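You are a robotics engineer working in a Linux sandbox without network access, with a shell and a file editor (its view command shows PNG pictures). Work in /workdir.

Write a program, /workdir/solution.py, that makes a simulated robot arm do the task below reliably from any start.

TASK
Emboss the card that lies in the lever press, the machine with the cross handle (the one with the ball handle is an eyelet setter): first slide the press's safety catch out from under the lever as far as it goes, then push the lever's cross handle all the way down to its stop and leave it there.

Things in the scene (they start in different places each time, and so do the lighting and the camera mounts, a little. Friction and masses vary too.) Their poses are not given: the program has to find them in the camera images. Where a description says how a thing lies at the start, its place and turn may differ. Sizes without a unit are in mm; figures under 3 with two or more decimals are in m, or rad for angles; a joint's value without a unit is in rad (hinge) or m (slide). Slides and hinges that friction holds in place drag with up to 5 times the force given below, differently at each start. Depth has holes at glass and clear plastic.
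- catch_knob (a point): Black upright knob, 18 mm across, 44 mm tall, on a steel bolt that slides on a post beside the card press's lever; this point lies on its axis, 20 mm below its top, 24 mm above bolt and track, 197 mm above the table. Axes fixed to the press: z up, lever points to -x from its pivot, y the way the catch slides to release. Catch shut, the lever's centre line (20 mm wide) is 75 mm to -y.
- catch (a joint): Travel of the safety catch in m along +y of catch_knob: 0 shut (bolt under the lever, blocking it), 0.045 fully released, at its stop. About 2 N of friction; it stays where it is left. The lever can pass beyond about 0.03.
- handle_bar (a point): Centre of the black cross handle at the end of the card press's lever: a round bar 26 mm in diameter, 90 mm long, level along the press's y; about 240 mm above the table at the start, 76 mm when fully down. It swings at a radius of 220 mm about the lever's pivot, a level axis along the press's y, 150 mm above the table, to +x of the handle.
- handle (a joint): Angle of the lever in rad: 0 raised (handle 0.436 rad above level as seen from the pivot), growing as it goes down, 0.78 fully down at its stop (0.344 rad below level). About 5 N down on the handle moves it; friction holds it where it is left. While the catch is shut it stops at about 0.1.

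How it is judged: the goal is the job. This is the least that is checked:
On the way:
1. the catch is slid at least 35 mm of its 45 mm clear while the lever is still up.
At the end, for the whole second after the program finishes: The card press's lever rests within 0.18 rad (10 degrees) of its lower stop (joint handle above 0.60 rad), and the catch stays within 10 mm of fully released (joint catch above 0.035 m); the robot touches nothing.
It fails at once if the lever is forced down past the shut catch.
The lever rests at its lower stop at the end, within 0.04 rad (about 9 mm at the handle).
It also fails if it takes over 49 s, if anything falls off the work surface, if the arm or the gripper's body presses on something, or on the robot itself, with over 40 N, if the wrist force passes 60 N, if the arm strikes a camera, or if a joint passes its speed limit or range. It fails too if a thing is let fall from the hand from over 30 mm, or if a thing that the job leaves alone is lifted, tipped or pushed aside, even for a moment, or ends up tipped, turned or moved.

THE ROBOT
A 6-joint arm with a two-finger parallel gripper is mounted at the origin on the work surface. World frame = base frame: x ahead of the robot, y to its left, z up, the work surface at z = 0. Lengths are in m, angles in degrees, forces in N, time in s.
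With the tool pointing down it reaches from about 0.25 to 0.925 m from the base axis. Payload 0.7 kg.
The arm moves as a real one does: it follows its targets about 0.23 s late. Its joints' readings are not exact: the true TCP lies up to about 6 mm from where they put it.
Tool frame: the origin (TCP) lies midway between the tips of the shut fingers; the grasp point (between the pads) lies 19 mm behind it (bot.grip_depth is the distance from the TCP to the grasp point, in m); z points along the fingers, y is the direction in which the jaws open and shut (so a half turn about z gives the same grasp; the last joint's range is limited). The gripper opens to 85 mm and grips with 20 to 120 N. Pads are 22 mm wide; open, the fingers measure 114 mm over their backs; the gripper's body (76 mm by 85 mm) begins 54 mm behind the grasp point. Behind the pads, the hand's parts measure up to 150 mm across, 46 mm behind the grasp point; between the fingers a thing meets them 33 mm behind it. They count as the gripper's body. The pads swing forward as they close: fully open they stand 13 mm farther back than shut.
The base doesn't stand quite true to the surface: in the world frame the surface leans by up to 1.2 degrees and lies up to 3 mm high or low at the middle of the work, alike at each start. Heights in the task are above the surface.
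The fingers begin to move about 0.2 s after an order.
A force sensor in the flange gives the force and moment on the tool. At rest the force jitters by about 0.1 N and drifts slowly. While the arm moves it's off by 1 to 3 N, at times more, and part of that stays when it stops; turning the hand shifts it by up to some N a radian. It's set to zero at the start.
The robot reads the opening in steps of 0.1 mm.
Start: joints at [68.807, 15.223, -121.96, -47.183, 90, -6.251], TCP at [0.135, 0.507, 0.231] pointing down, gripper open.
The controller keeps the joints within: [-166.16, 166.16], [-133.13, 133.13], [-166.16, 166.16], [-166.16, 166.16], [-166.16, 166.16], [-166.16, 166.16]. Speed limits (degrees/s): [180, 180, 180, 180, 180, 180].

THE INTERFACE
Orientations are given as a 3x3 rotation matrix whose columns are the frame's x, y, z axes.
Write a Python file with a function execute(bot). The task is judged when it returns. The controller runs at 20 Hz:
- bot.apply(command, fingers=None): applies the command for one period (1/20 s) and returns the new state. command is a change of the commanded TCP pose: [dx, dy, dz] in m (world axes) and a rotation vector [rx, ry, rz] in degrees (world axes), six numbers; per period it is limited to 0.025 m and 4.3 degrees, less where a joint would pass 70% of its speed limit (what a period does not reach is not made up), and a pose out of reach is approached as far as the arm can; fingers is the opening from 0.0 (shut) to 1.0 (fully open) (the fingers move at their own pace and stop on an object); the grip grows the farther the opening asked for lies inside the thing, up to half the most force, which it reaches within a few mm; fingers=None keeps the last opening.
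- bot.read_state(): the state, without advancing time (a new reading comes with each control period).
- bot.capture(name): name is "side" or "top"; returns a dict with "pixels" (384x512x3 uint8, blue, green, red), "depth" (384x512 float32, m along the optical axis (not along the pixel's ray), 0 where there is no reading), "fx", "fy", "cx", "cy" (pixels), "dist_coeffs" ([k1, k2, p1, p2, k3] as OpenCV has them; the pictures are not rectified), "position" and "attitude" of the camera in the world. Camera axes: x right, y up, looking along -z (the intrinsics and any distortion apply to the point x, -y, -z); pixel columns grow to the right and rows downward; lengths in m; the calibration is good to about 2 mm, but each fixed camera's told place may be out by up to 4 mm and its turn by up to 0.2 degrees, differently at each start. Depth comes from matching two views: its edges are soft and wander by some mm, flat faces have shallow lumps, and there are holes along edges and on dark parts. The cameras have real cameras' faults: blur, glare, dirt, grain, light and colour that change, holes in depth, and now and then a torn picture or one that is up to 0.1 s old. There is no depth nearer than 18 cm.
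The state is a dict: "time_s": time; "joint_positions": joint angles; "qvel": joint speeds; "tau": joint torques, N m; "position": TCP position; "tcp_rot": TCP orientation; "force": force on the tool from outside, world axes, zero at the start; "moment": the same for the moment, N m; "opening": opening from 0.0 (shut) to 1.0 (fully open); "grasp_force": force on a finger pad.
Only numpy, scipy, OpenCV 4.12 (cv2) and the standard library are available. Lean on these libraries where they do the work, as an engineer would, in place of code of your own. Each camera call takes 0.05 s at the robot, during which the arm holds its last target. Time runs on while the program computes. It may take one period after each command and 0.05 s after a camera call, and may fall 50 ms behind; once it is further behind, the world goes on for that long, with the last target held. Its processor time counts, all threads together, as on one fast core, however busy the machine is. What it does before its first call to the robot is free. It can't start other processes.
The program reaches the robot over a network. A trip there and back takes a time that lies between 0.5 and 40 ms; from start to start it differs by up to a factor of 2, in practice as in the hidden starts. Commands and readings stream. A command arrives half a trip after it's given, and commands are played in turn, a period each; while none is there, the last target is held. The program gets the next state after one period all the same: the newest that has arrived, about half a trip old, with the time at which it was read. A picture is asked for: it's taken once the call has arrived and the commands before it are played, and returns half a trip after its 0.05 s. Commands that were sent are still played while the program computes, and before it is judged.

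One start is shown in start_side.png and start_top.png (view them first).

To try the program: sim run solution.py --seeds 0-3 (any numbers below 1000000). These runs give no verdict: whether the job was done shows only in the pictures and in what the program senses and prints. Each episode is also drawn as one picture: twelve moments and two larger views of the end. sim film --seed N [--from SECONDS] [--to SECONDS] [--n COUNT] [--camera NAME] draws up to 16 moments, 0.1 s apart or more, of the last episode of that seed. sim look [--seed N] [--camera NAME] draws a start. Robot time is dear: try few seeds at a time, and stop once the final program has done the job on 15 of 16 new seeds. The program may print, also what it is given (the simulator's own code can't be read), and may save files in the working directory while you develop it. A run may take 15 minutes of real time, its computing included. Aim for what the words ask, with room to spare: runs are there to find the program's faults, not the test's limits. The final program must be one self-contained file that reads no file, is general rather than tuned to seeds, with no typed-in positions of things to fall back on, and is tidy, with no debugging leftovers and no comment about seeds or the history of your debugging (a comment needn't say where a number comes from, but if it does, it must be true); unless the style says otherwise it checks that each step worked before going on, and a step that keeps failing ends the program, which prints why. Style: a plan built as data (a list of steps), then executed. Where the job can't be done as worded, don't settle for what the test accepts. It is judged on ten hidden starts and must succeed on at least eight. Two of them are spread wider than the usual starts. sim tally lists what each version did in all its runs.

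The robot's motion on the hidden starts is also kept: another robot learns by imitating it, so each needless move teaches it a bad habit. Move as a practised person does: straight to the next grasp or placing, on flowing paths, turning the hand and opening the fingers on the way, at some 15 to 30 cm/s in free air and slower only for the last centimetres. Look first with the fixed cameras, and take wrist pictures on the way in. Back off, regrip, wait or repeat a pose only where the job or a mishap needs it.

View /workdir/start_side.png

View /workdir/start_top.png

```bash
cd /workdir; ls -la; sim --help; sim run --help; sim look --help; sim film --help; python -V; nproc
```

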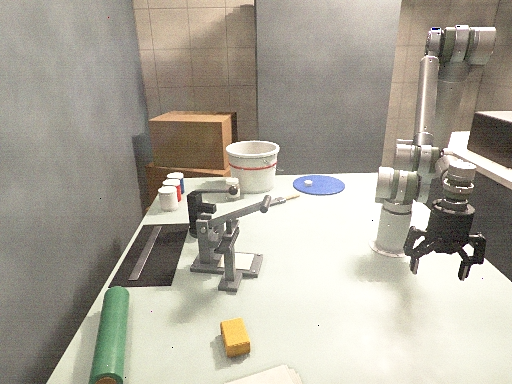

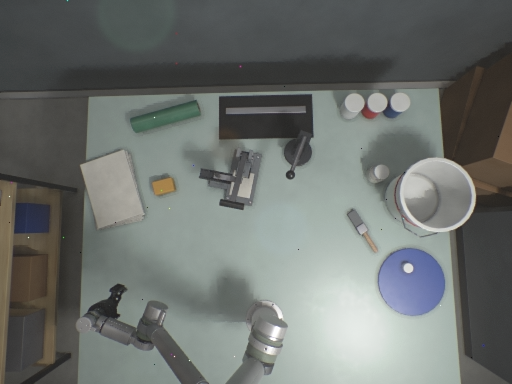

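```text
total 584
drwxr-xr-x  3 agent agent   4096 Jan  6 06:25 .
drwxr-xr-x 23 root  root    4096 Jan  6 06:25 ..
drwxr-xr-x  2 agent agent   4096 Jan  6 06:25 pics
-rw-r--r--  1 agent agent 365717 Jan  1  1970 start_side.png
-rw-r--r--  1 agent agent 213402 Jan  1  1970 start_top.png
usage: sim [-h] {run,look,film,tally} ...

positional arguments:
  {run,look,film,tally}

options:
  -h, --help            show this help message and exit
usage: sim run [-h] [--seeds SEEDS] [--film] program

positional arguments:
  program

options:
  -h, --help     show this help message and exit
  --seeds SEEDS
  --film
usage: sim look [-h] [--seed SEED] [--camera CAMERA]

options:
  -h, --help       show this help message and exit
  --seed SEED
  --camera CAMERA
usage: sim film [-h] [--seed SEED] [--from START] [--to STOP] [--n N]
                [--camera CAMERA]

options:
  -h, --help       show this help message and exit
  --seed SEED
  --from START
  --to STOP
  --n N
  --camera CAMERA
Python 3.13.15
4
```

```bash
cd /workdir; mkdir -p dev data; cat > dev/grab.py <<'E'
import numpy as np, pickle, os, time
def execute(bot):
    out={'state':bot.read_state(),'side':[],'top':[]}
    for i in range(4):
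        for n in ('top','side'):
            out[n].append(bot.capture(n))
    n=len(os.listdir('data'))
    k=int(time.time()*1000)%10**9
    pickle.dump(out,open(f'data/g{k}.pkl','wb'))
    print(k, bot.read_state(), bot.grip_depth, [a for a in dir(bot) if a[0]!='_'])
    for n in ('top','side'):
        print({k:v for k,v in out[n][0].items() if k not in('pixels','depth')})
E
sim run dev/grab.py --seeds 0-1; ls data pics; python -c "import matplotlib"
```

```text
seed 0: ran (1.87 s)
  peaks (forces smoothed over 0.04 s; joint_speed as a share of its limit): {'wrist_N': 0.02, 'joint_speed': 0.0}
  printed:
    216766227 {'time_s': 0.5583, 'joint_positions': array([  68.80775671,   15.25204988, -121.98675284,  -47.16209861,
             90.00053434,   -6.25070929]), 'qvel': array([ 0.00551246, -0.0060085 , -0.00998177,  0.00871544,  0.0246796 ,
            0.00936022]), 'tau': array([-2.86982312e-01, -2.35419149e+01,  9.31032446e+00, -2.52697246e+00,
           -2.13036297e-02, -7.18968330e-03]), 'position': array([0.13524471, 0.50694699, 0.23079307]), 'tcp_rot': array([[ 2.57832935e-01,  9.66189389e-01, -4.92647163e-04],
           [ 9.66188599e-01, -2.57833359e-01, -1.24483245e-03],
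           [-1.32976478e-03, -1.55031267e-04, -9.99999104e-01]]), 'force': array([-0.2443566 , -0.05325858,  0.06646336]), 'moment': array([ 0.00468982, -0.00302648,  0.00198826]), 'grasp_force': 0.0, 'opening': 0.9998360655737705} 0.0187 ['PlanningError', 'apply', 'capture', 'grip_depth', 'read_state']
    {'fx': 314.88800000000003, 'fy': 314.472, 'cx': 253.708, 'cy': 192.716, 'dist_coeffs': array([-0.04968,  0.05976, -0.0006 ,  0.00123, -0.02101]), 'position': array([0.42186567, 0.01464222, 1.38180506]), 'attitude': array([[ 0.01256366,  0.9977127 , -0.06641933],
           [-0.9999062 ,  0.01289809,  0.00460869],
           [ 0.00545483,  0.0663552 ,  0.99778115]])}
    {'fx': 345.69066666666663, 'fy': 345.25333333333333, 'cx': 259.22266666666667, 'cy': 191.72933333333333, 'dist_coeffs': array([-0.0562 ,  0.06441,  0.0006 ,  0.00081, -0.02084]), 'position': array([0.54345928, 1.07154523, 0.67904974]), 'attitude': array([[-9.99393269e-01, -8.41647009e-04,  3.48193287e-02],
           [ 3.23991515e-02, -3.89356194e-01,  9.20517272e-01],
           [ 1.27823707e-02,  9.21086883e-01,  3.89147229e-01]])}
seed 1: ran (1.85 s)
  peaks (forces smoothed over 0.04 s; joint_speed as a share of its limit): {'wrist_N': 0.02, 'joint_speed': 0.0}
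  printed:
    216766209 {'time_s': 0.5417, 'joint_positions': array([  68.8074403 ,   15.25223491, -121.98676873,  -47.16153514,
             90.00099128,   -6.2516026 ]), 'qvel': array([-0.00047601, -0.00990534,  0.04689756,  0.05950387,  0.03615591,
            0.02627138]), 'tau': array([-3.01274225e-01, -2.35450595e+01,  9.28926550e+00, -2.54517674e+00,
           -2.74741274e-02, -6.89734849e-03]), 'position': array([0.13524507, 0.50694469, 0.23078963]), 'tcp_rot': array([[ 2.57823200e-01,  9.66191980e-01, -5.04912687e-04],
           [ 9.66191180e-01, -2.57823642e-01, -1.25438552e-03],
           [-1.34215566e-03, -1.64432495e-04, -9.99999086e-01]]), 'force': array([ 0.09383951,  0.1972442 , -0.04980807]), 'moment': array([ 0.00085337,  0.00011398, -0.00645807]), 'grasp_force': 0.0, 'opening': 0.9998360655737705} 0.0187 ['PlanningError', 'apply', 'capture', 'grip_depth', 'read_state']
    {'fx': 314.88800000000003, 'fy': 314.472, 'cx': 253.708, 'cy': 192.716, 'dist_coeffs': array([-0.04968,  0.05976, -0.0006 ,  0.00123, -0.02101]), 'position': array([0.42338792, 0.03445953, 1.36512525]), 'attitude': array([[ 0.0147695 ,  0.99748281, -0.06935342],
           [-0.99936124,  0.01698352,  0.0314433 ],
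           [ 0.03254201,  0.06884471,  0.9970965 ]])}
    {'fx': 345.69066666666663, 'fy': 345.25333333333333, 'cx': 259.22266666666667, 'cy': 191.72933333333333, 'dist_coeffs': array([-0.0562 ,  0.06441,  0.0006 ,  0.00081, -0.02084]), 'position': array([0.55979621, 1.06915945, 0.67434001]), 'attitude': array([[-0.99787304, -0.01008885,  0.06440191],
           [ 0.06343341, -0.37791553,  0.92366447],
           [ 0.01501977,  0.92578511,  0.37775169]])}
2 run
data:
g216766209.pkl
g216766227.pkl

pics:
Traceback (most recent call last):
  File "<string>", line 1, in <module>
    import matplotlib
ModuleNotFoundError: No module named 'matplotlib'
```

```bash
cd /workdir; mv data/g216766227.pkl data/s0.pkl; mv data/g216766209.pkl data/s1.pkl
cat > dev/grab.py <<'E'
import numpy as np, pickle, os, time
def execute(bot):
    out={'state':bot.read_state(),'side':[],'top':[]}
    for i in range(4):
        for n in ('top','side'):
            out[n].append(bot.capture(n))
    k=int(abs(out['top'][0]['position'][0])*1e8)
    pickle.dump(out,open(f'data/g{k}.pkl','wb'))
    print('KEY',k)
E
sim run dev/grab.py --seeds 2-13 > log.txt; python - <<'E'
import re,os
t=open('log.txt').read()
for s,k in re.findall(r'seed (\d+):.*?KEY (\d+)',t,re.S): os.rename(f'data/g{k}.pkl',f'data/s{s}.pkl')
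E
ls data pics
cat > dev/view.py <<'E'
import pickle,cv2,numpy as np,sys
for cam,(x0,x1,y0,y1) in (('top',(150,370,90,270)),('side',(130,350,150,330))):
    T=[]
    for s in range(14):
        d=pickle.load(open(f'data/s{s}.pkl','rb'))
        T.append(cv2.resize(d[cam][0]['pixels'][y0:y1,x0:x1],None,fx=2,fy=2,interpolation=cv2.INTER_CUBIC))
    T+= [T[0]*0]*2
    cv2.imwrite(f'pics/all_{cam}.png',np.vstack([np.hstack(T[i:i+4]) for i in range(0,16,4)]))
E
python dev/view.py
```

View /workdir/pics/all_top.png

View /workdir/pics/all_side.png

```text
data:
s0.pkl
s1.pkl
s10.pkl
s11.pkl
s12.pkl
s13.pkl
s2.pkl
s3.pkl
s4.pkl
s5.pkl
s6.pkl
s7.pkl
s8.pkl
s9.pkl

pics:
```

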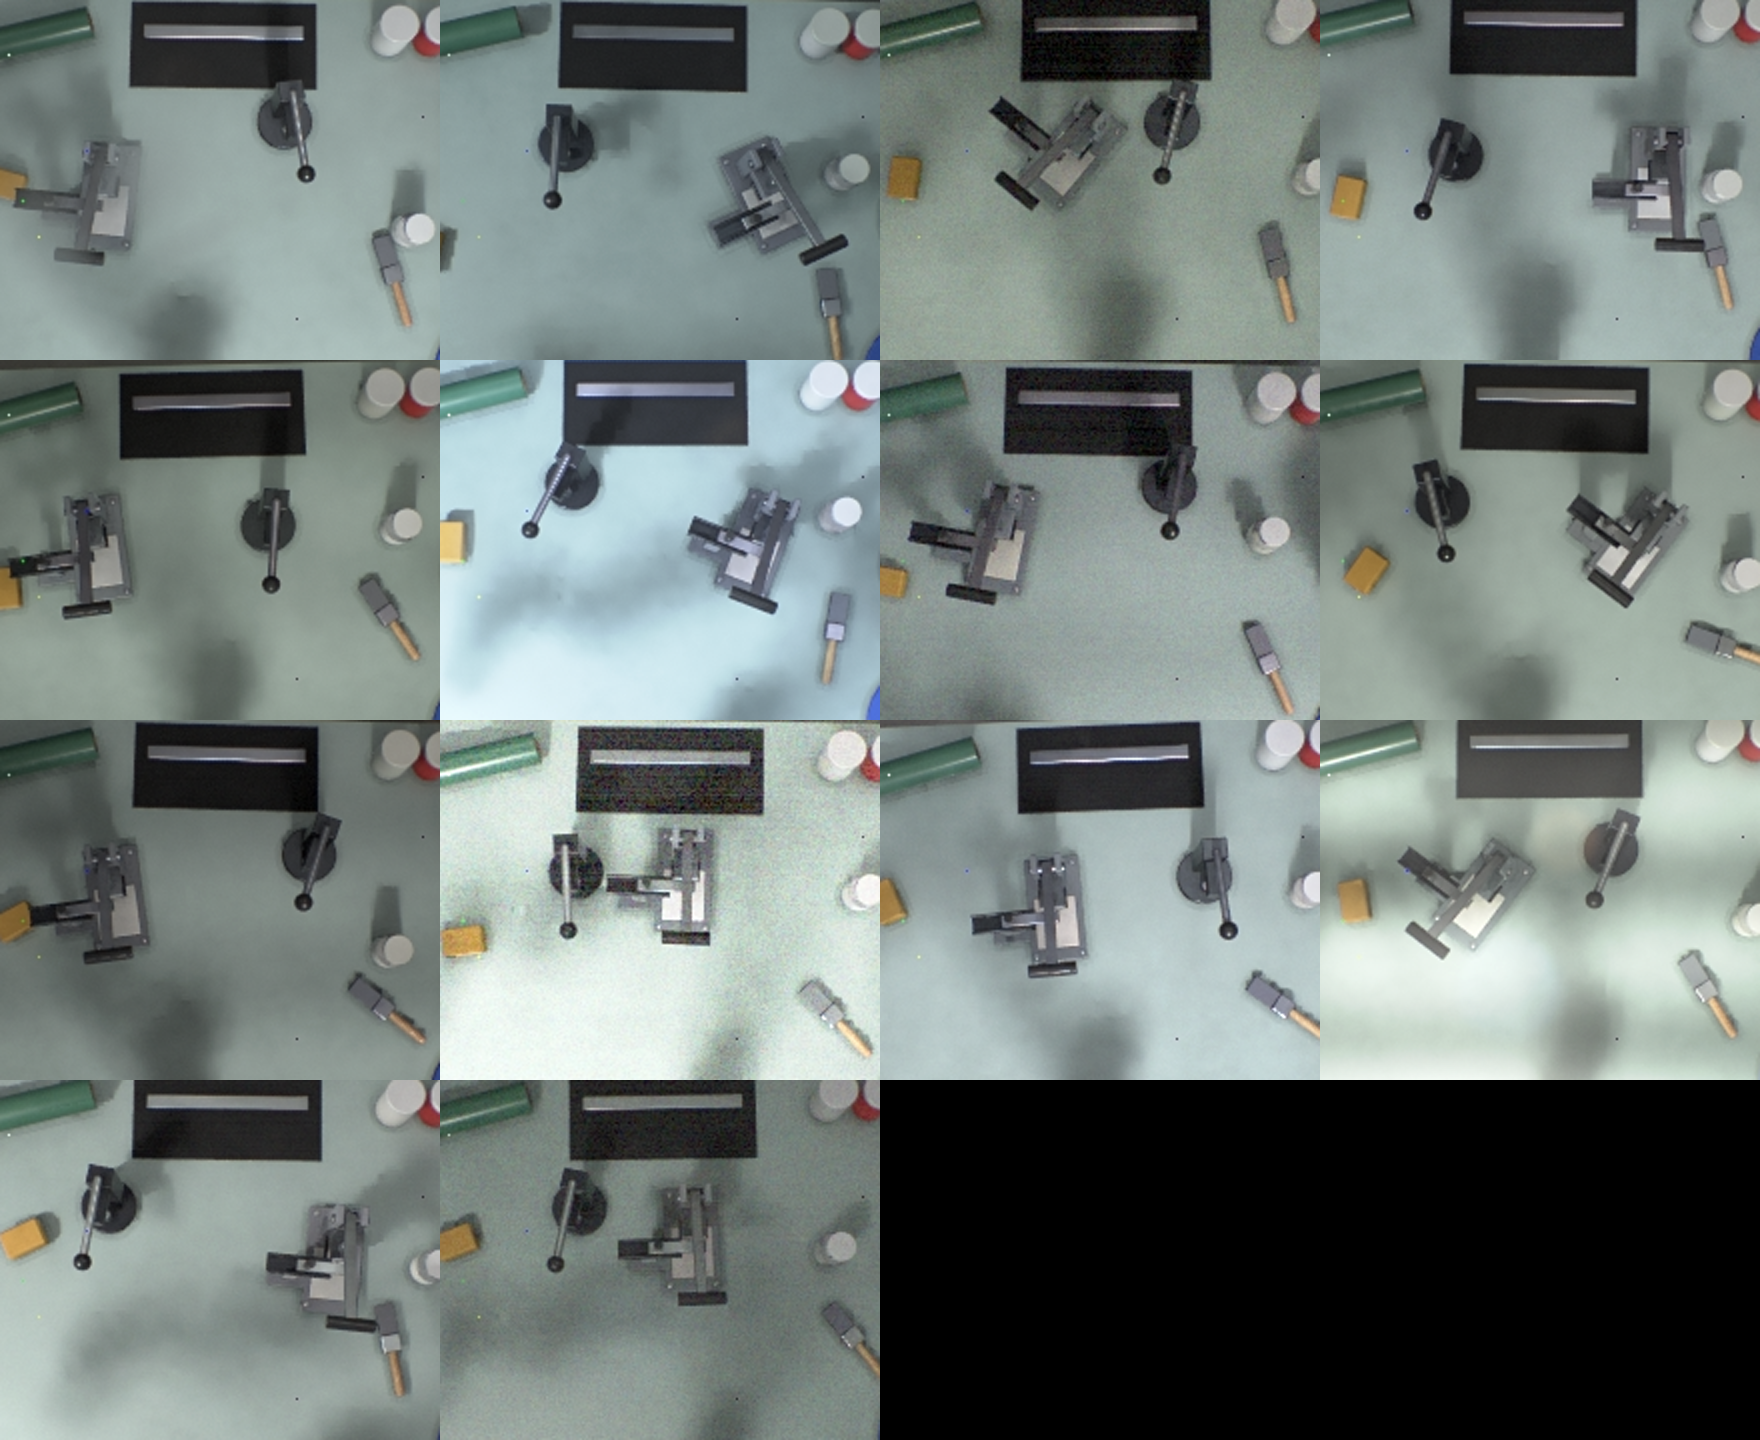

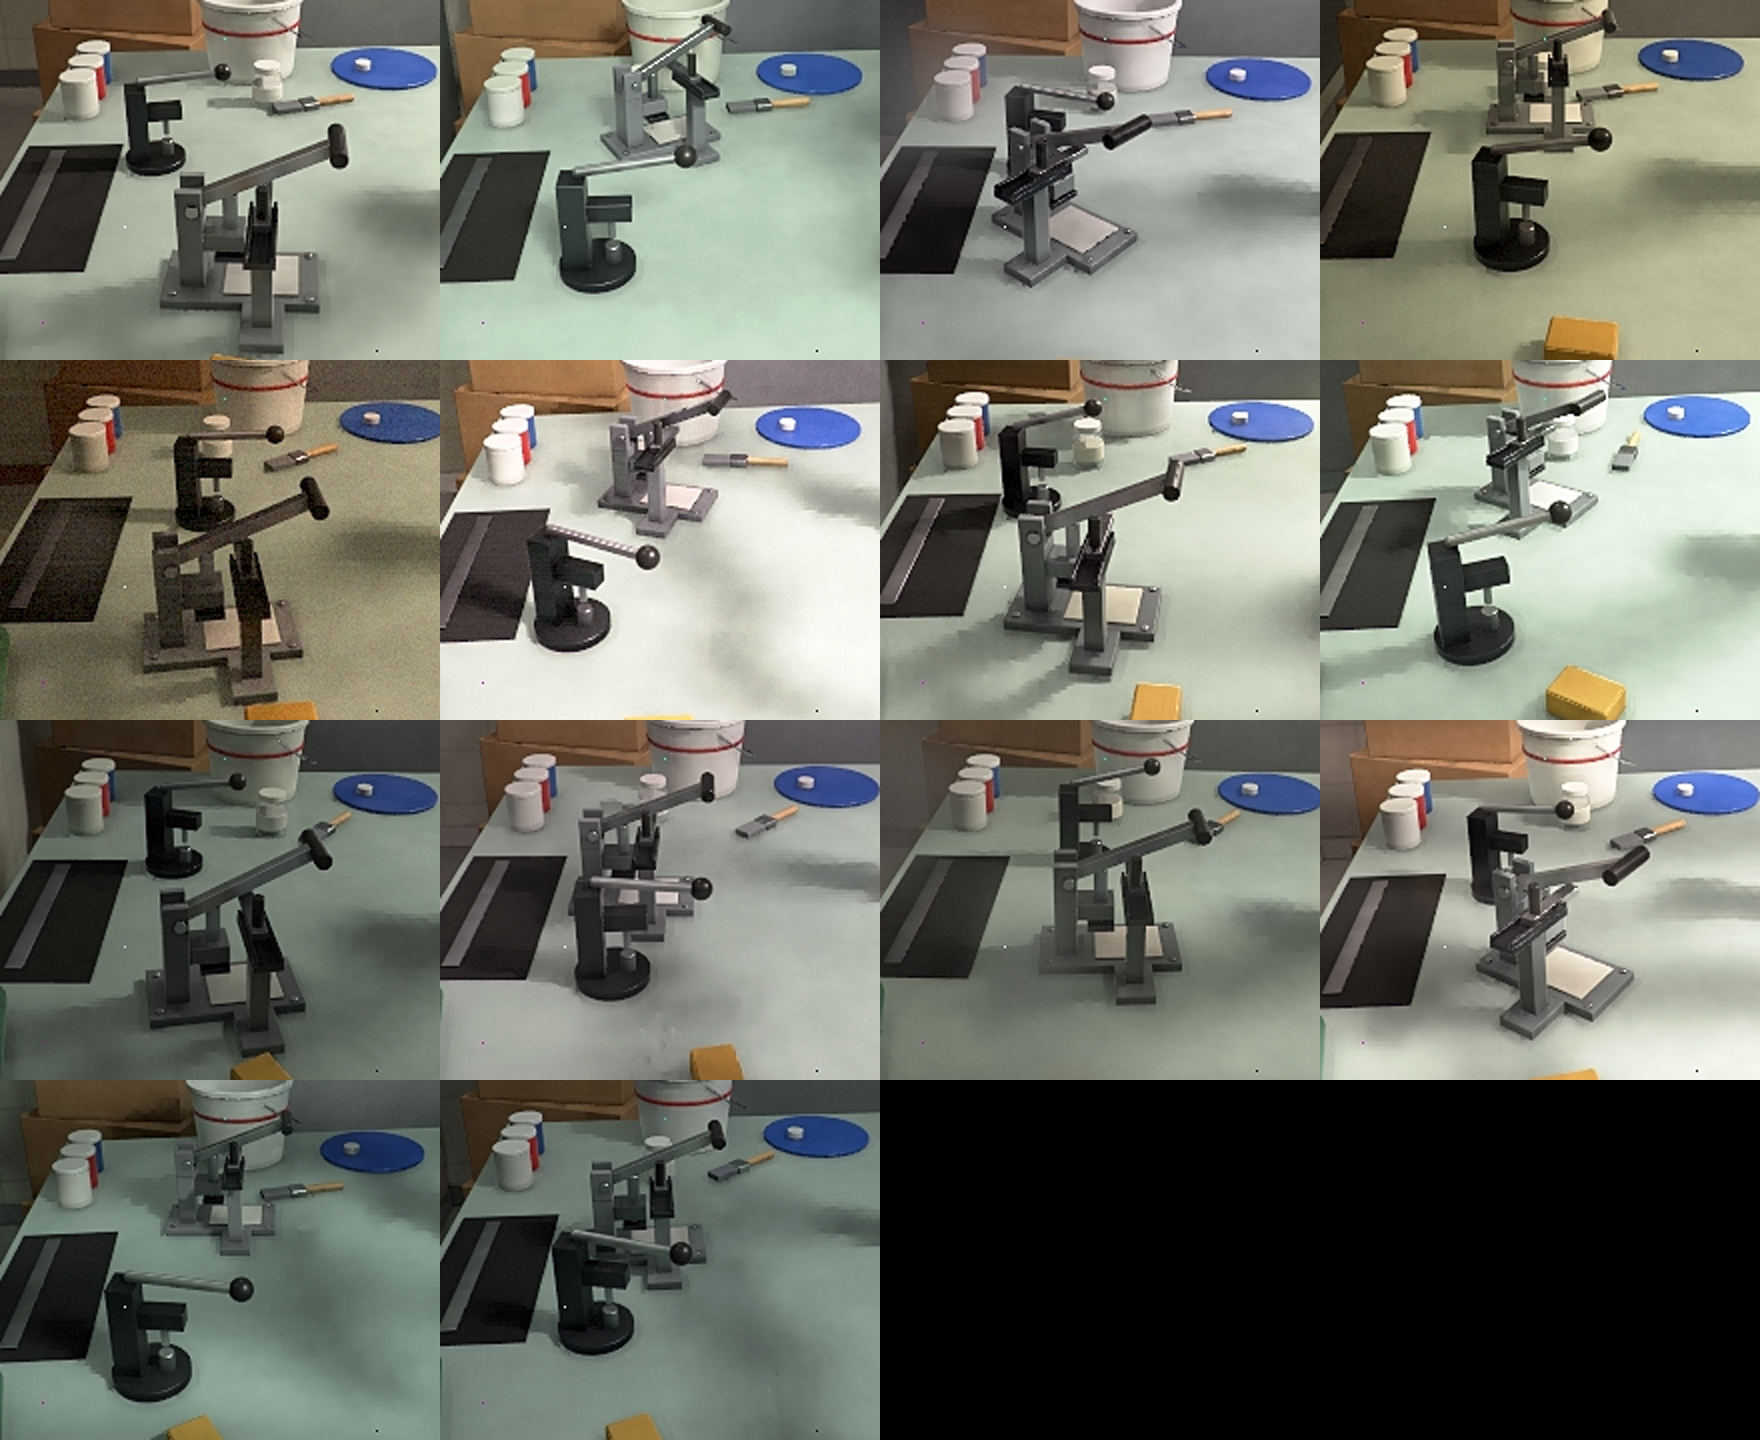

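```bash
cd /workdir; cat > dev/common.py <<'E'
import pickle,cv2,numpy as np
def load(s): return pickle.load(open(f'/workdir/data/s{s}.pkl','rb'))
def K(c): return np.array([[c['fx'],0,c['cx']],[0,c['fy'],c['cy']],[0,0,1]])
def cloud(c,depth=None):
    d=c['depth'] if depth is None else depth
    v,u=np.mgrid[:384,:512]
    n=cv2.undistortPoints(np.c_[u.ravel(),v.ravel()].astype(np.float32)[:,None],K(c),c['dist_coeffs'])[:,0]
    p=np.c_[n[:,0],-n[:,1],-np.ones(len(n))]*d.reshape(-1,1)
    P=(p@c['attitude'].T+c['position']).reshape(384,512,3)
    P[d<=0]=np.nan
    return P
def proj(c,P):
    q=(np.asarray(P,float).reshape(-1,3)-c['position'])@c['attitude']*[1,-1,-1]
    return cv2.projectPoints(q,np.zeros(3),np.zeros(3),K(c),c['dist_coeffs'])[0][:,0]
def hm(z,lo=0,hi=.28):
    im=cv2.applyColorMap(np.uint8(np.clip((np.nan_to_num(z)-lo)/(hi-lo),0,1)*255),cv2.COLORMAP_TURBO); im[np.isnan(z)]=255; return im
E
cat > dev/v2.py <<'E'
from common import *
for cam,(x0,x1,y0,y1) in (('top',(150,370,110,240)),('side',(170,330,150,330))):
    T=[]
    for s in (0,1,2,4,9,12):
        d=load(s); c=d[cam][0]
        ims=[c['pixels'],hm(cloud(c)[...,2]),hm(cloud(d[cam][1])[...,2])]
        T.append(np.hstack([cv2.resize(i[y0:y1,x0:x1],None,fx=3,fy=3,interpolation=cv2.INTER_NEAREST) for i in ims]))
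    cv2.imwrite(f'pics/d_{cam}.png',np.vstack(T[:4]))
E
python dev/v2.py
```

View /workdir/pics/d_top.png

View /workdir/pics/d_side.png

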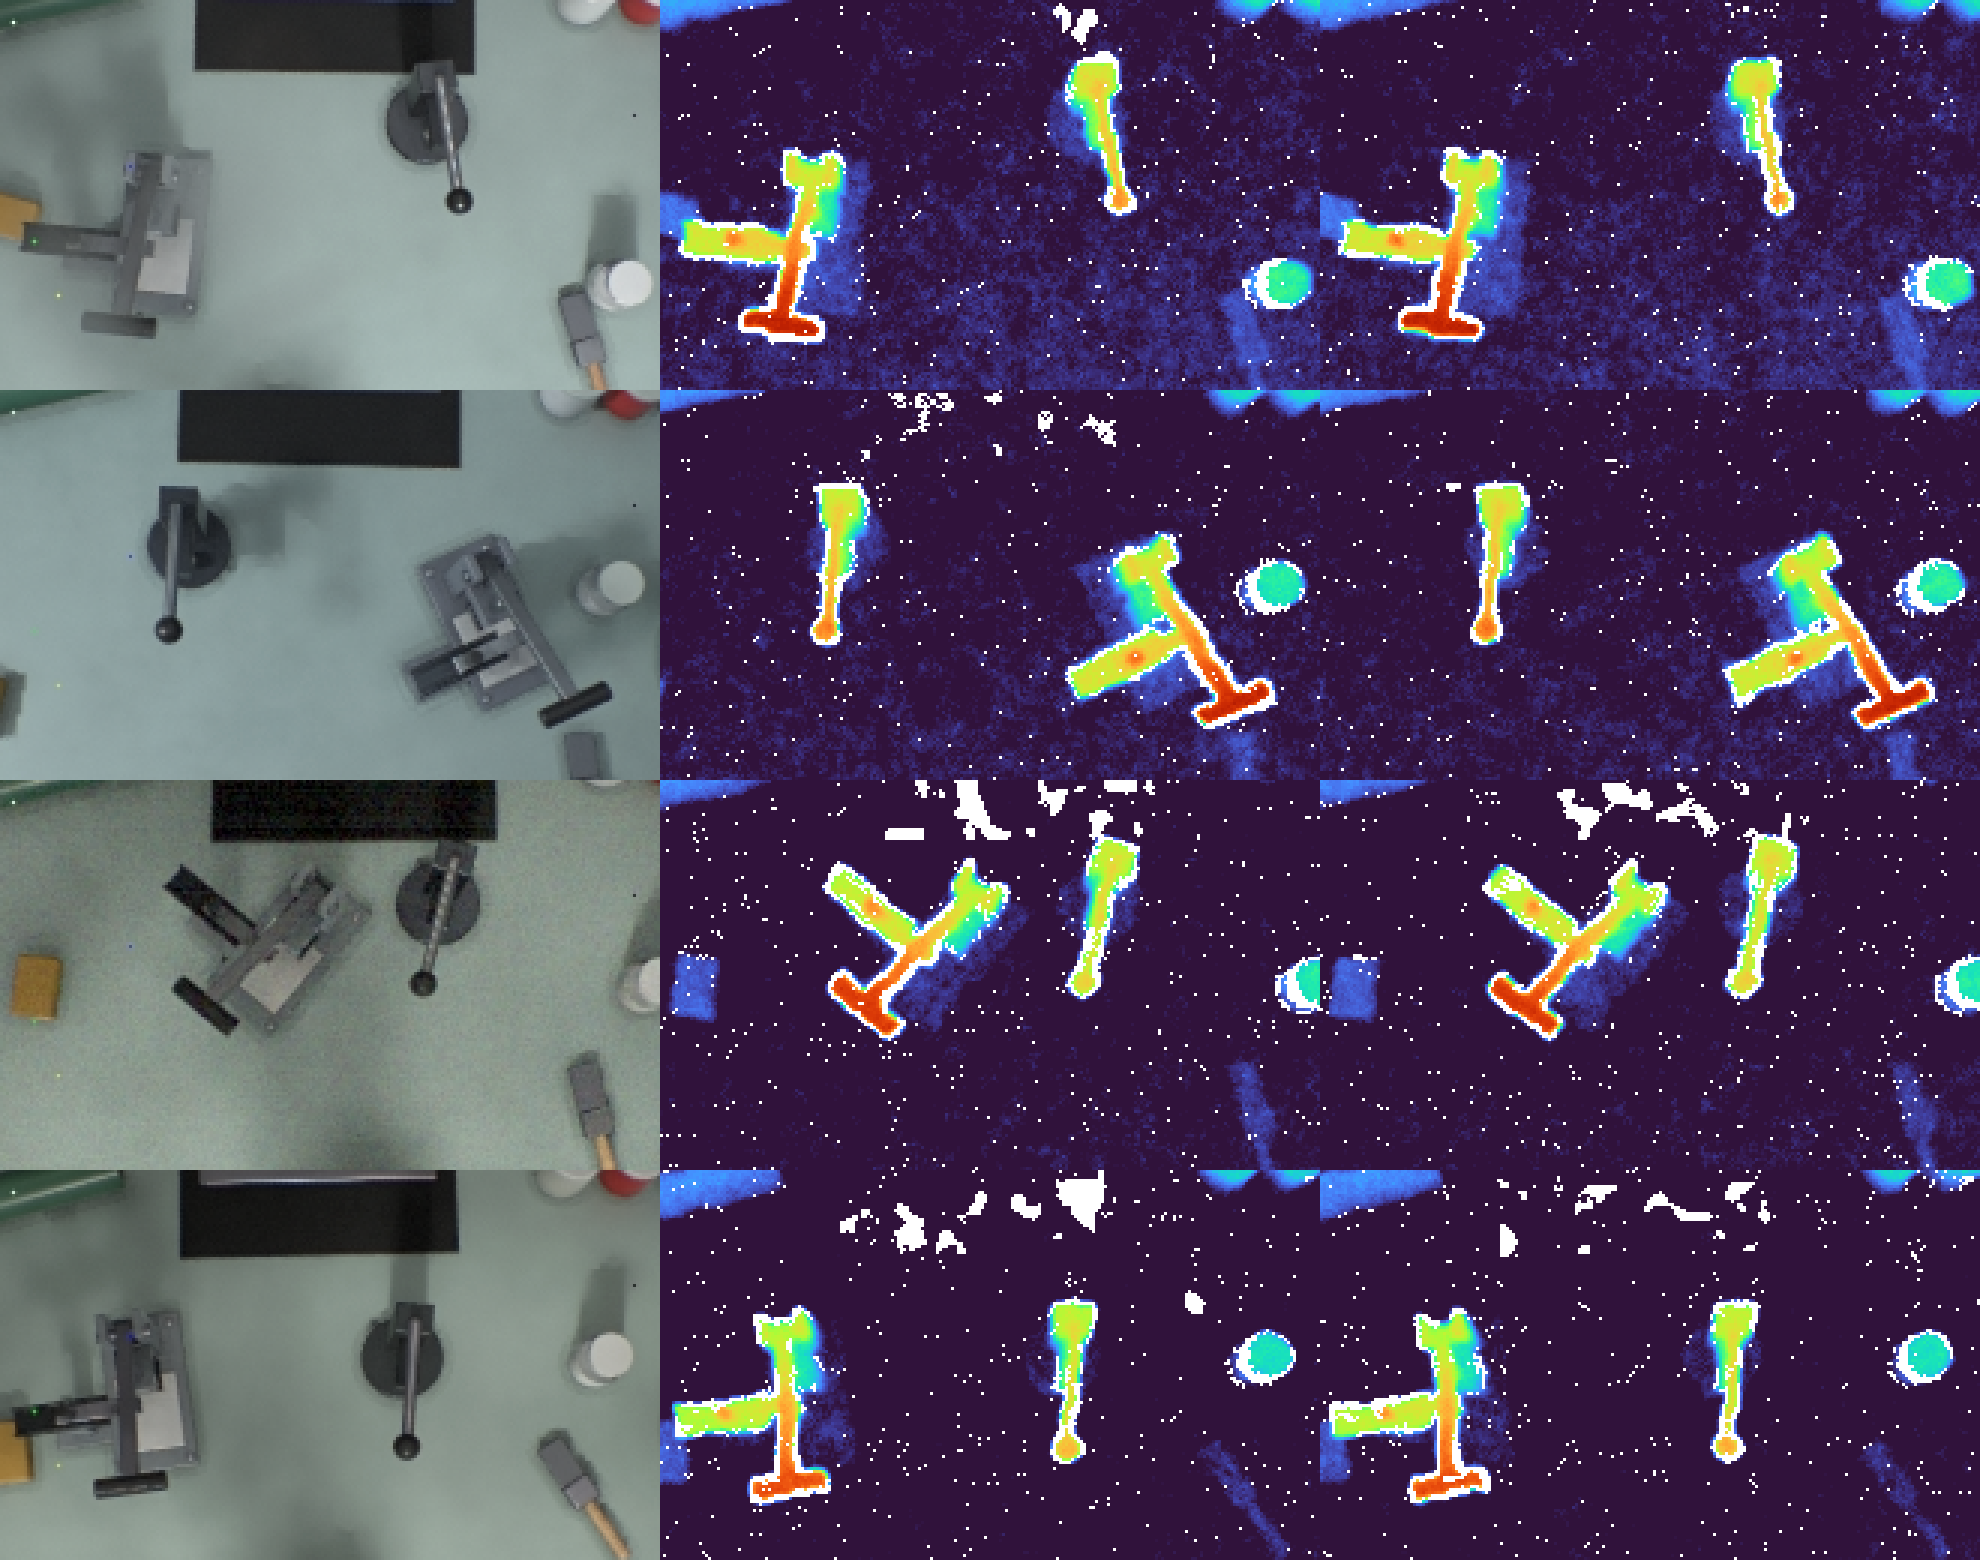

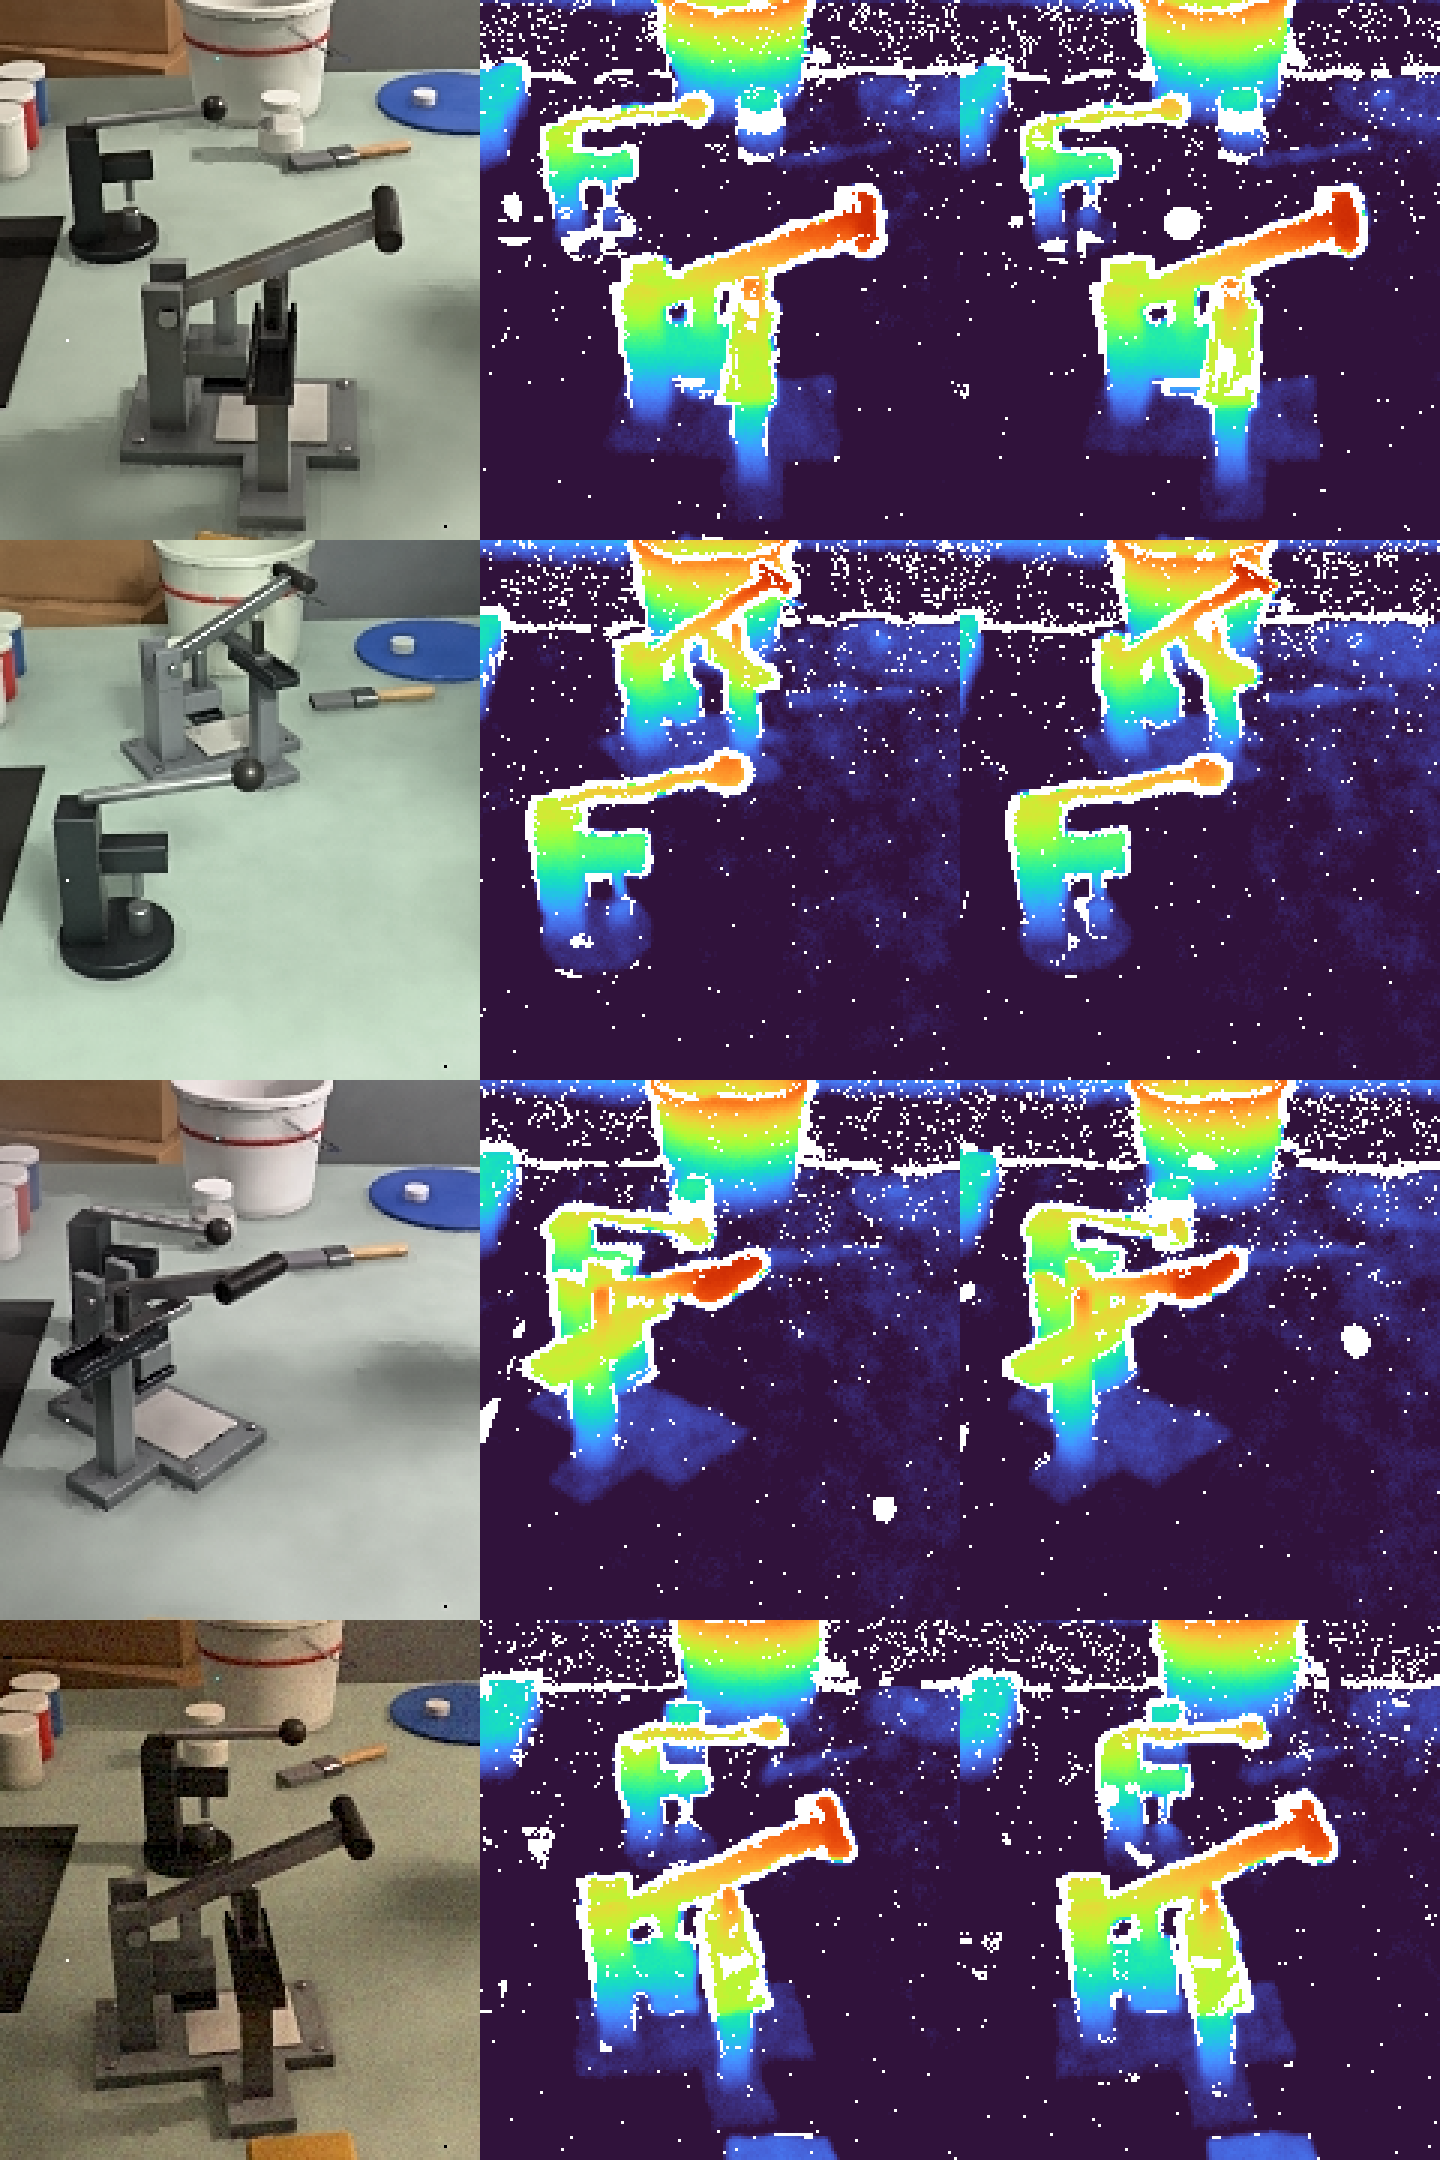

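```bash
cd /workdir/dev; cat > p1.py <<'E'
from common import *
import warnings; warnings.simplefilter('ignore')
def med(cs):
    D=np.stack([c['depth'] for c in cs]); D[D<=0]=np.nan
    return np.nan_to_num(np.nanmedian(D,0))
def plane(P):
    p=P.reshape(-1,3); p=p[np.isfinite(p[:,2])]
    p=p[(abs(p[:,2])<.03)&(p[:,0]>.2)&(p[:,0]<.8)&(abs(p[:,1])<.45)]
    A=np.c_[p[:,0]-.5,p[:,1],np.ones(len(p))]; m=np.ones(len(p),bool)
    for t in (.012,.008,.005,.005,.005):
        c=np.linalg.lstsq(A[m],p[m,2],rcond=None)[0]; r=p[:,2]-A@c; m=abs(r)<t
    return c,r[m].std()
if __name__=='__main__':
  for s in range(14):
    d=load(s); o=[]
    for cam in('top','side'):
        c,sd=plane(cloud(d[cam][0],med(d[cam]))); o+=[*np.degrees(c[:2]),c[2]*1e3,sd*1e3]
    print(s,np.round(o,2),[round(plane(cloud(c))[0][2]*1e3,1).item() for c in d['top']])
E
python p1.py
```

```text
0 [-1.21 -0.35  2.99  2.36 -1.21 -0.29 -7.15  1.83] [3.2, 3.0, 3.1, 3.1]
1 [-1.04 -0.2  -0.09  2.31 -1.13 -0.37 -1.02  1.88] [0.0, 0.1, 0.1, -0.1]
2 [-1.04 -0.32 -5.81  2.3  -0.86 -0.35 -0.29  1.82] [-5.7, -5.6, -5.8, -5.7]
3 [-1.06 -0.57 -0.05  2.36 -0.97 -0.59  1.83  1.83] [-0.1, 0.0, 0.3, -0.1]
4 [ -1.03  -0.29 -10.84   2.37  -1.16  -0.34  -5.27   1.84] [-10.8, -10.5, -10.6, -10.9]
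5 [-1.03 -0.39 -1.34  2.39 -0.81 -0.29 -3.02  1.84] [-1.2, -1.2, -1.2, -1.3]
6 [-0.94 -0.45 -4.11  2.3  -0.9  -0.42  2.63  1.81] [-3.9, -4.0, -4.1, -4.1]
7 [-0.97 -0.45 -2.71  2.31 -0.99 -0.44 -3.71  1.81] [-2.8, -2.7, -2.4, -2.6]
8 [-1.07 -0.4   2.84  2.35 -1.08 -0.52 -0.58  1.85] [2.8, 2.9, 3.1, 2.8]
9 [-1.03 -0.44  1.    2.32 -1.18 -0.28 -8.27  1.85] [1.2, 1.0, 1.1, 1.2]
10 [-1.21 -0.22  1.29  2.35 -1.07 -0.35  0.04  1.84] [1.4, 1.4, 1.4, 1.5]
11 [-1.14 -0.37 -7.42  2.39 -1.01 -0.3  -1.43  1.8 ] [-7.2, -7.4, -7.2, -7.3]
12 [-0.99 -0.24 -8.1   2.34 -0.98 -0.49  0.25  1.84] [-8.0, -7.8, -7.9, -8.1]
13 [-0.89 -0.31 -1.21  2.34 -1.26 -0.37 -0.56  1.81] [-1.3, -1.1, -0.9, -1.2]
```

```bash
cd /workdir/dev; cat > p2.py <<'E'
from p1 import *
from scipy.optimize import least_squares
from scipy.spatial.transform import Rotation as Ro
def level(P):
    c,_=plane(P); n=np.array([-c[0],-c[1],1]); n/=np.linalg.norm(n)
    R=Ro.align_vectors([n],[[0,0,1]])[0].as_matrix()
    p=P.reshape(-1,3); p=p[np.isfinite(p[:,2])]
    return (p-[.5,0,c[2]])@R+[.5,0,0]
G=.005
def tmpl(x,y):
    h=np.zeros_like(x)
    h[(abs(x+.115)<.018)&(y>0)&(y<.14)]=.172
    h[(abs(x)<.018)&(abs(y)<.03)]=.168
    m=(x<0)&(x>-.2)&(abs(y)<.011); h[m]=.16-x[m]*.466
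    h[(abs(x+.199)<.013)&(abs(y)<.045)]=.252
    return h
def coarse(p):
    p=p[(p[:,2]>.13)&(p[:,2]<.3)&(p[:,0]>0)&(p[:,0]<1.1)&(abs(p[:,1])<.8)]
    H=np.zeros((220,320),np.float32); np.maximum.at(H,((p[:,0]/G).astype(int),((p[:,1]+.8)/G).astype(int)),p[:,2])
    a,b=np.mgrid[-46:47,-46:47]*G; best=(-1,)
    for yaw in np.radians(np.arange(-180,180,5)):
        c,s=np.cos(yaw),np.sin(yaw); T=tmpl(c*a+s*b,-s*a+c*b).astype(np.float32)
        r=cv2.matchTemplate(H,T,cv2.TM_CCORR)*2-cv2.matchTemplate(H*H,cv2.dilate((T>0).astype(np.float32),np.ones((9,9))),cv2.TM_CCORR)
        r/=(T*T).sum(); i,j=np.unravel_index(r.argmax(),r.shape)
        if r[i,j]>best[0]: best=(r[i,j],(i+46.5)*G,(j+46.5)*G-.8,yaw)
    return best
def box(q,c,h):
    d=abs(q-c)-h; return np.linalg.norm(np.maximum(d,0),axis=1)+np.minimum(d.max(1),0)
def cyl(r,a,R,h):
    d=np.c_[r-R,abs(a)-h]; return np.linalg.norm(np.maximum(d,0),axis=1)+np.minimum(d.max(1),0)
def sdf(q,kx=-.115,ang=.436):
    c,s=np.cos(ang),np.sin(ang); z=q[:,2]-.15
    l=np.c_[-q[:,0]*c+z*s,q[:,1],q[:,0]*s+z*c]
    return np.min([box(l,[.11,0,0],[.11,.01,.01]),cyl(np.hypot(l[:,0]-.22,l[:,2]),l[:,1],.013,.045),
      box(q,[kx,.08,.163],[.018,.062,.01]),cyl(np.hypot(q[:,0]-kx,q[:,1]-.075),q[:,2]-.195,.009,.022),box(q,[0,0,.1],[.016,.03,.07])],0)
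def loc(p,v): return (p-v[:3])@Ro.from_euler('z',v[3]).as_matrix()
def fit(p,v):
    q=loc(p,v); p=p[(q[:,2]>.14)&(sdf(q)<.015)]
    return least_squares(lambda v:sdf(loc(p,v),v[4],v[5]),[*v[:4],-.115,.436],loss='soft_l1',f_scale=.002,x_scale=[1,1,1,10,1,10]).x
if __name__=='__main__':
  acc={'top':[],'side':[]}
  for s in range(14):
    d=load(s); P={cam:level(cloud(d[cam][0],med(d[cam]))) for cam in acc}
    b=coarse(P['top']); v=np.array([b[1],b[2],0,b[3]]); V={}
    for cam in acc:
        w=V[cam]=fit(P[cam],fit(P[cam],v)); q=loc(P[cam],w); acc[cam].append(q[(abs(q[:,0]+.09)<.16)&(abs(q[:,1]-.04)<.13)&(q[:,2]>.025)])
    f=[1e3,1e3,1e3,57.3,1e3,1e3]
    print(s,round(b[0],2),np.round(V['top']*f,1),np.round((V['side']-V['top'])*f,1))
  rows=[]
  for cam in acc:
    q=np.vstack(acc[cam]); r=[]
    for (i,j,oi,oj,m) in((0,1,.25,.1,q[:,2]>.14),(0,2,.25,0,q[:,2]>0),(1,2,.1,0,abs(q[:,0]+.115)<.03)):
        im=np.zeros((600,640)); u=((q[m,i]+oi)*2000).astype(int); w=599-((q[m,j]+oj)*2000).astype(int); k=(u>=0)&(u<640)&(w>=0)&(w<600)
        np.add.at(im,(w[k],u[k]),1); im=np.uint8(np.clip(cv2.GaussianBlur(im,(0,0),1)*300,0,255)); im=cv2.cvtColor(im,8); im[599::-100]=(0,120,0); im[:,::100]=(0,120,0); r.append(im)
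    rows.append(np.hstack(r))
  cv2.imwrite('../pics/acc.png',np.vstack(rows))
E
python p2.py
```

View /workdir/pics/acc.png

```text
0 0.63 [600.3 221.5  -1.9  -5.9 -99.4 417.3] [ 1.2 -0.9 -2.9  1.9 -0.8 28. ]
1 0.54 [ 605.9 -233.7   -2.4   25.5 -103.3  411.9] [  4.8  -2.4  -0.1   0.4   0.2 -19. ]
2 0.57 [ 671.4   34.5   -4.5  -40.4 -103.7  413.9] [ 0.6  2.2 -0.2  1.4  2.6  5.2]
3 0.46 [ 6.163e+02 -2.792e+02 -1.400e+00  2.000e-01 -9.760e+01  3.713e+02] [  3.3   7.7  -3.8   1.3  -2.2 -10.7]
4 0.56 [ 643.5  249.2   -5.6    5.  -104.2  393.3] [ 0.3 -6.8  7.2 -0.5 -1.5 43.7]
5 0.58 [ 611.3 -269.8   -1.4  -22.1  -97.3  404.7] [  8.2   1.9   2.2   3.5  -0.8 -13.1]
6 0.62 [ 654.1  173.9   -1.6  -10.4 -100.3  422.7] [  0.9   5.8   1.    1.2  -1.9 -11.7]
7 0.63 [ 623.5 -241.8   -6.5  -36.1 -101.1  442.1] [ 5.  -4.7  0.5  1.2  0.1  6.2]
8 0.64 [635.9 227.4  -5.    8.8 -99.3 427.8] [  0.5  -3.7   5.6   1.4  -3.5 -18.4]
9 0.54 [ 697.4  -54.2   -4.7   -1.6 -100.6  383.5] [-0.6  0.5  6.6 -0.5 -4.  44. ]
10 0.58 [ 625.   115.6   -3.2    2.2 -101.9  381.8] [  6.8   4.1   5.4   1.9  -2.8 -37.7]
11 0.59 [ 606.9   92.4   -1.5  -37.4 -105.2  418.9] [13.  -1.4 -1.7  1.6  3.1 16.9]
12 0.5 [ 623.7 -258.    -5.7   -6.  -101.6  391.4] [  7.2   0.3   2.6   3.1  -1.3 -45. ]
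13 0.59 [669.3 -74.   -1.7   2.1 -97.9 380.7] [ -3.7  -4.    2.1  -0.7  -8.6 -19.9]
```

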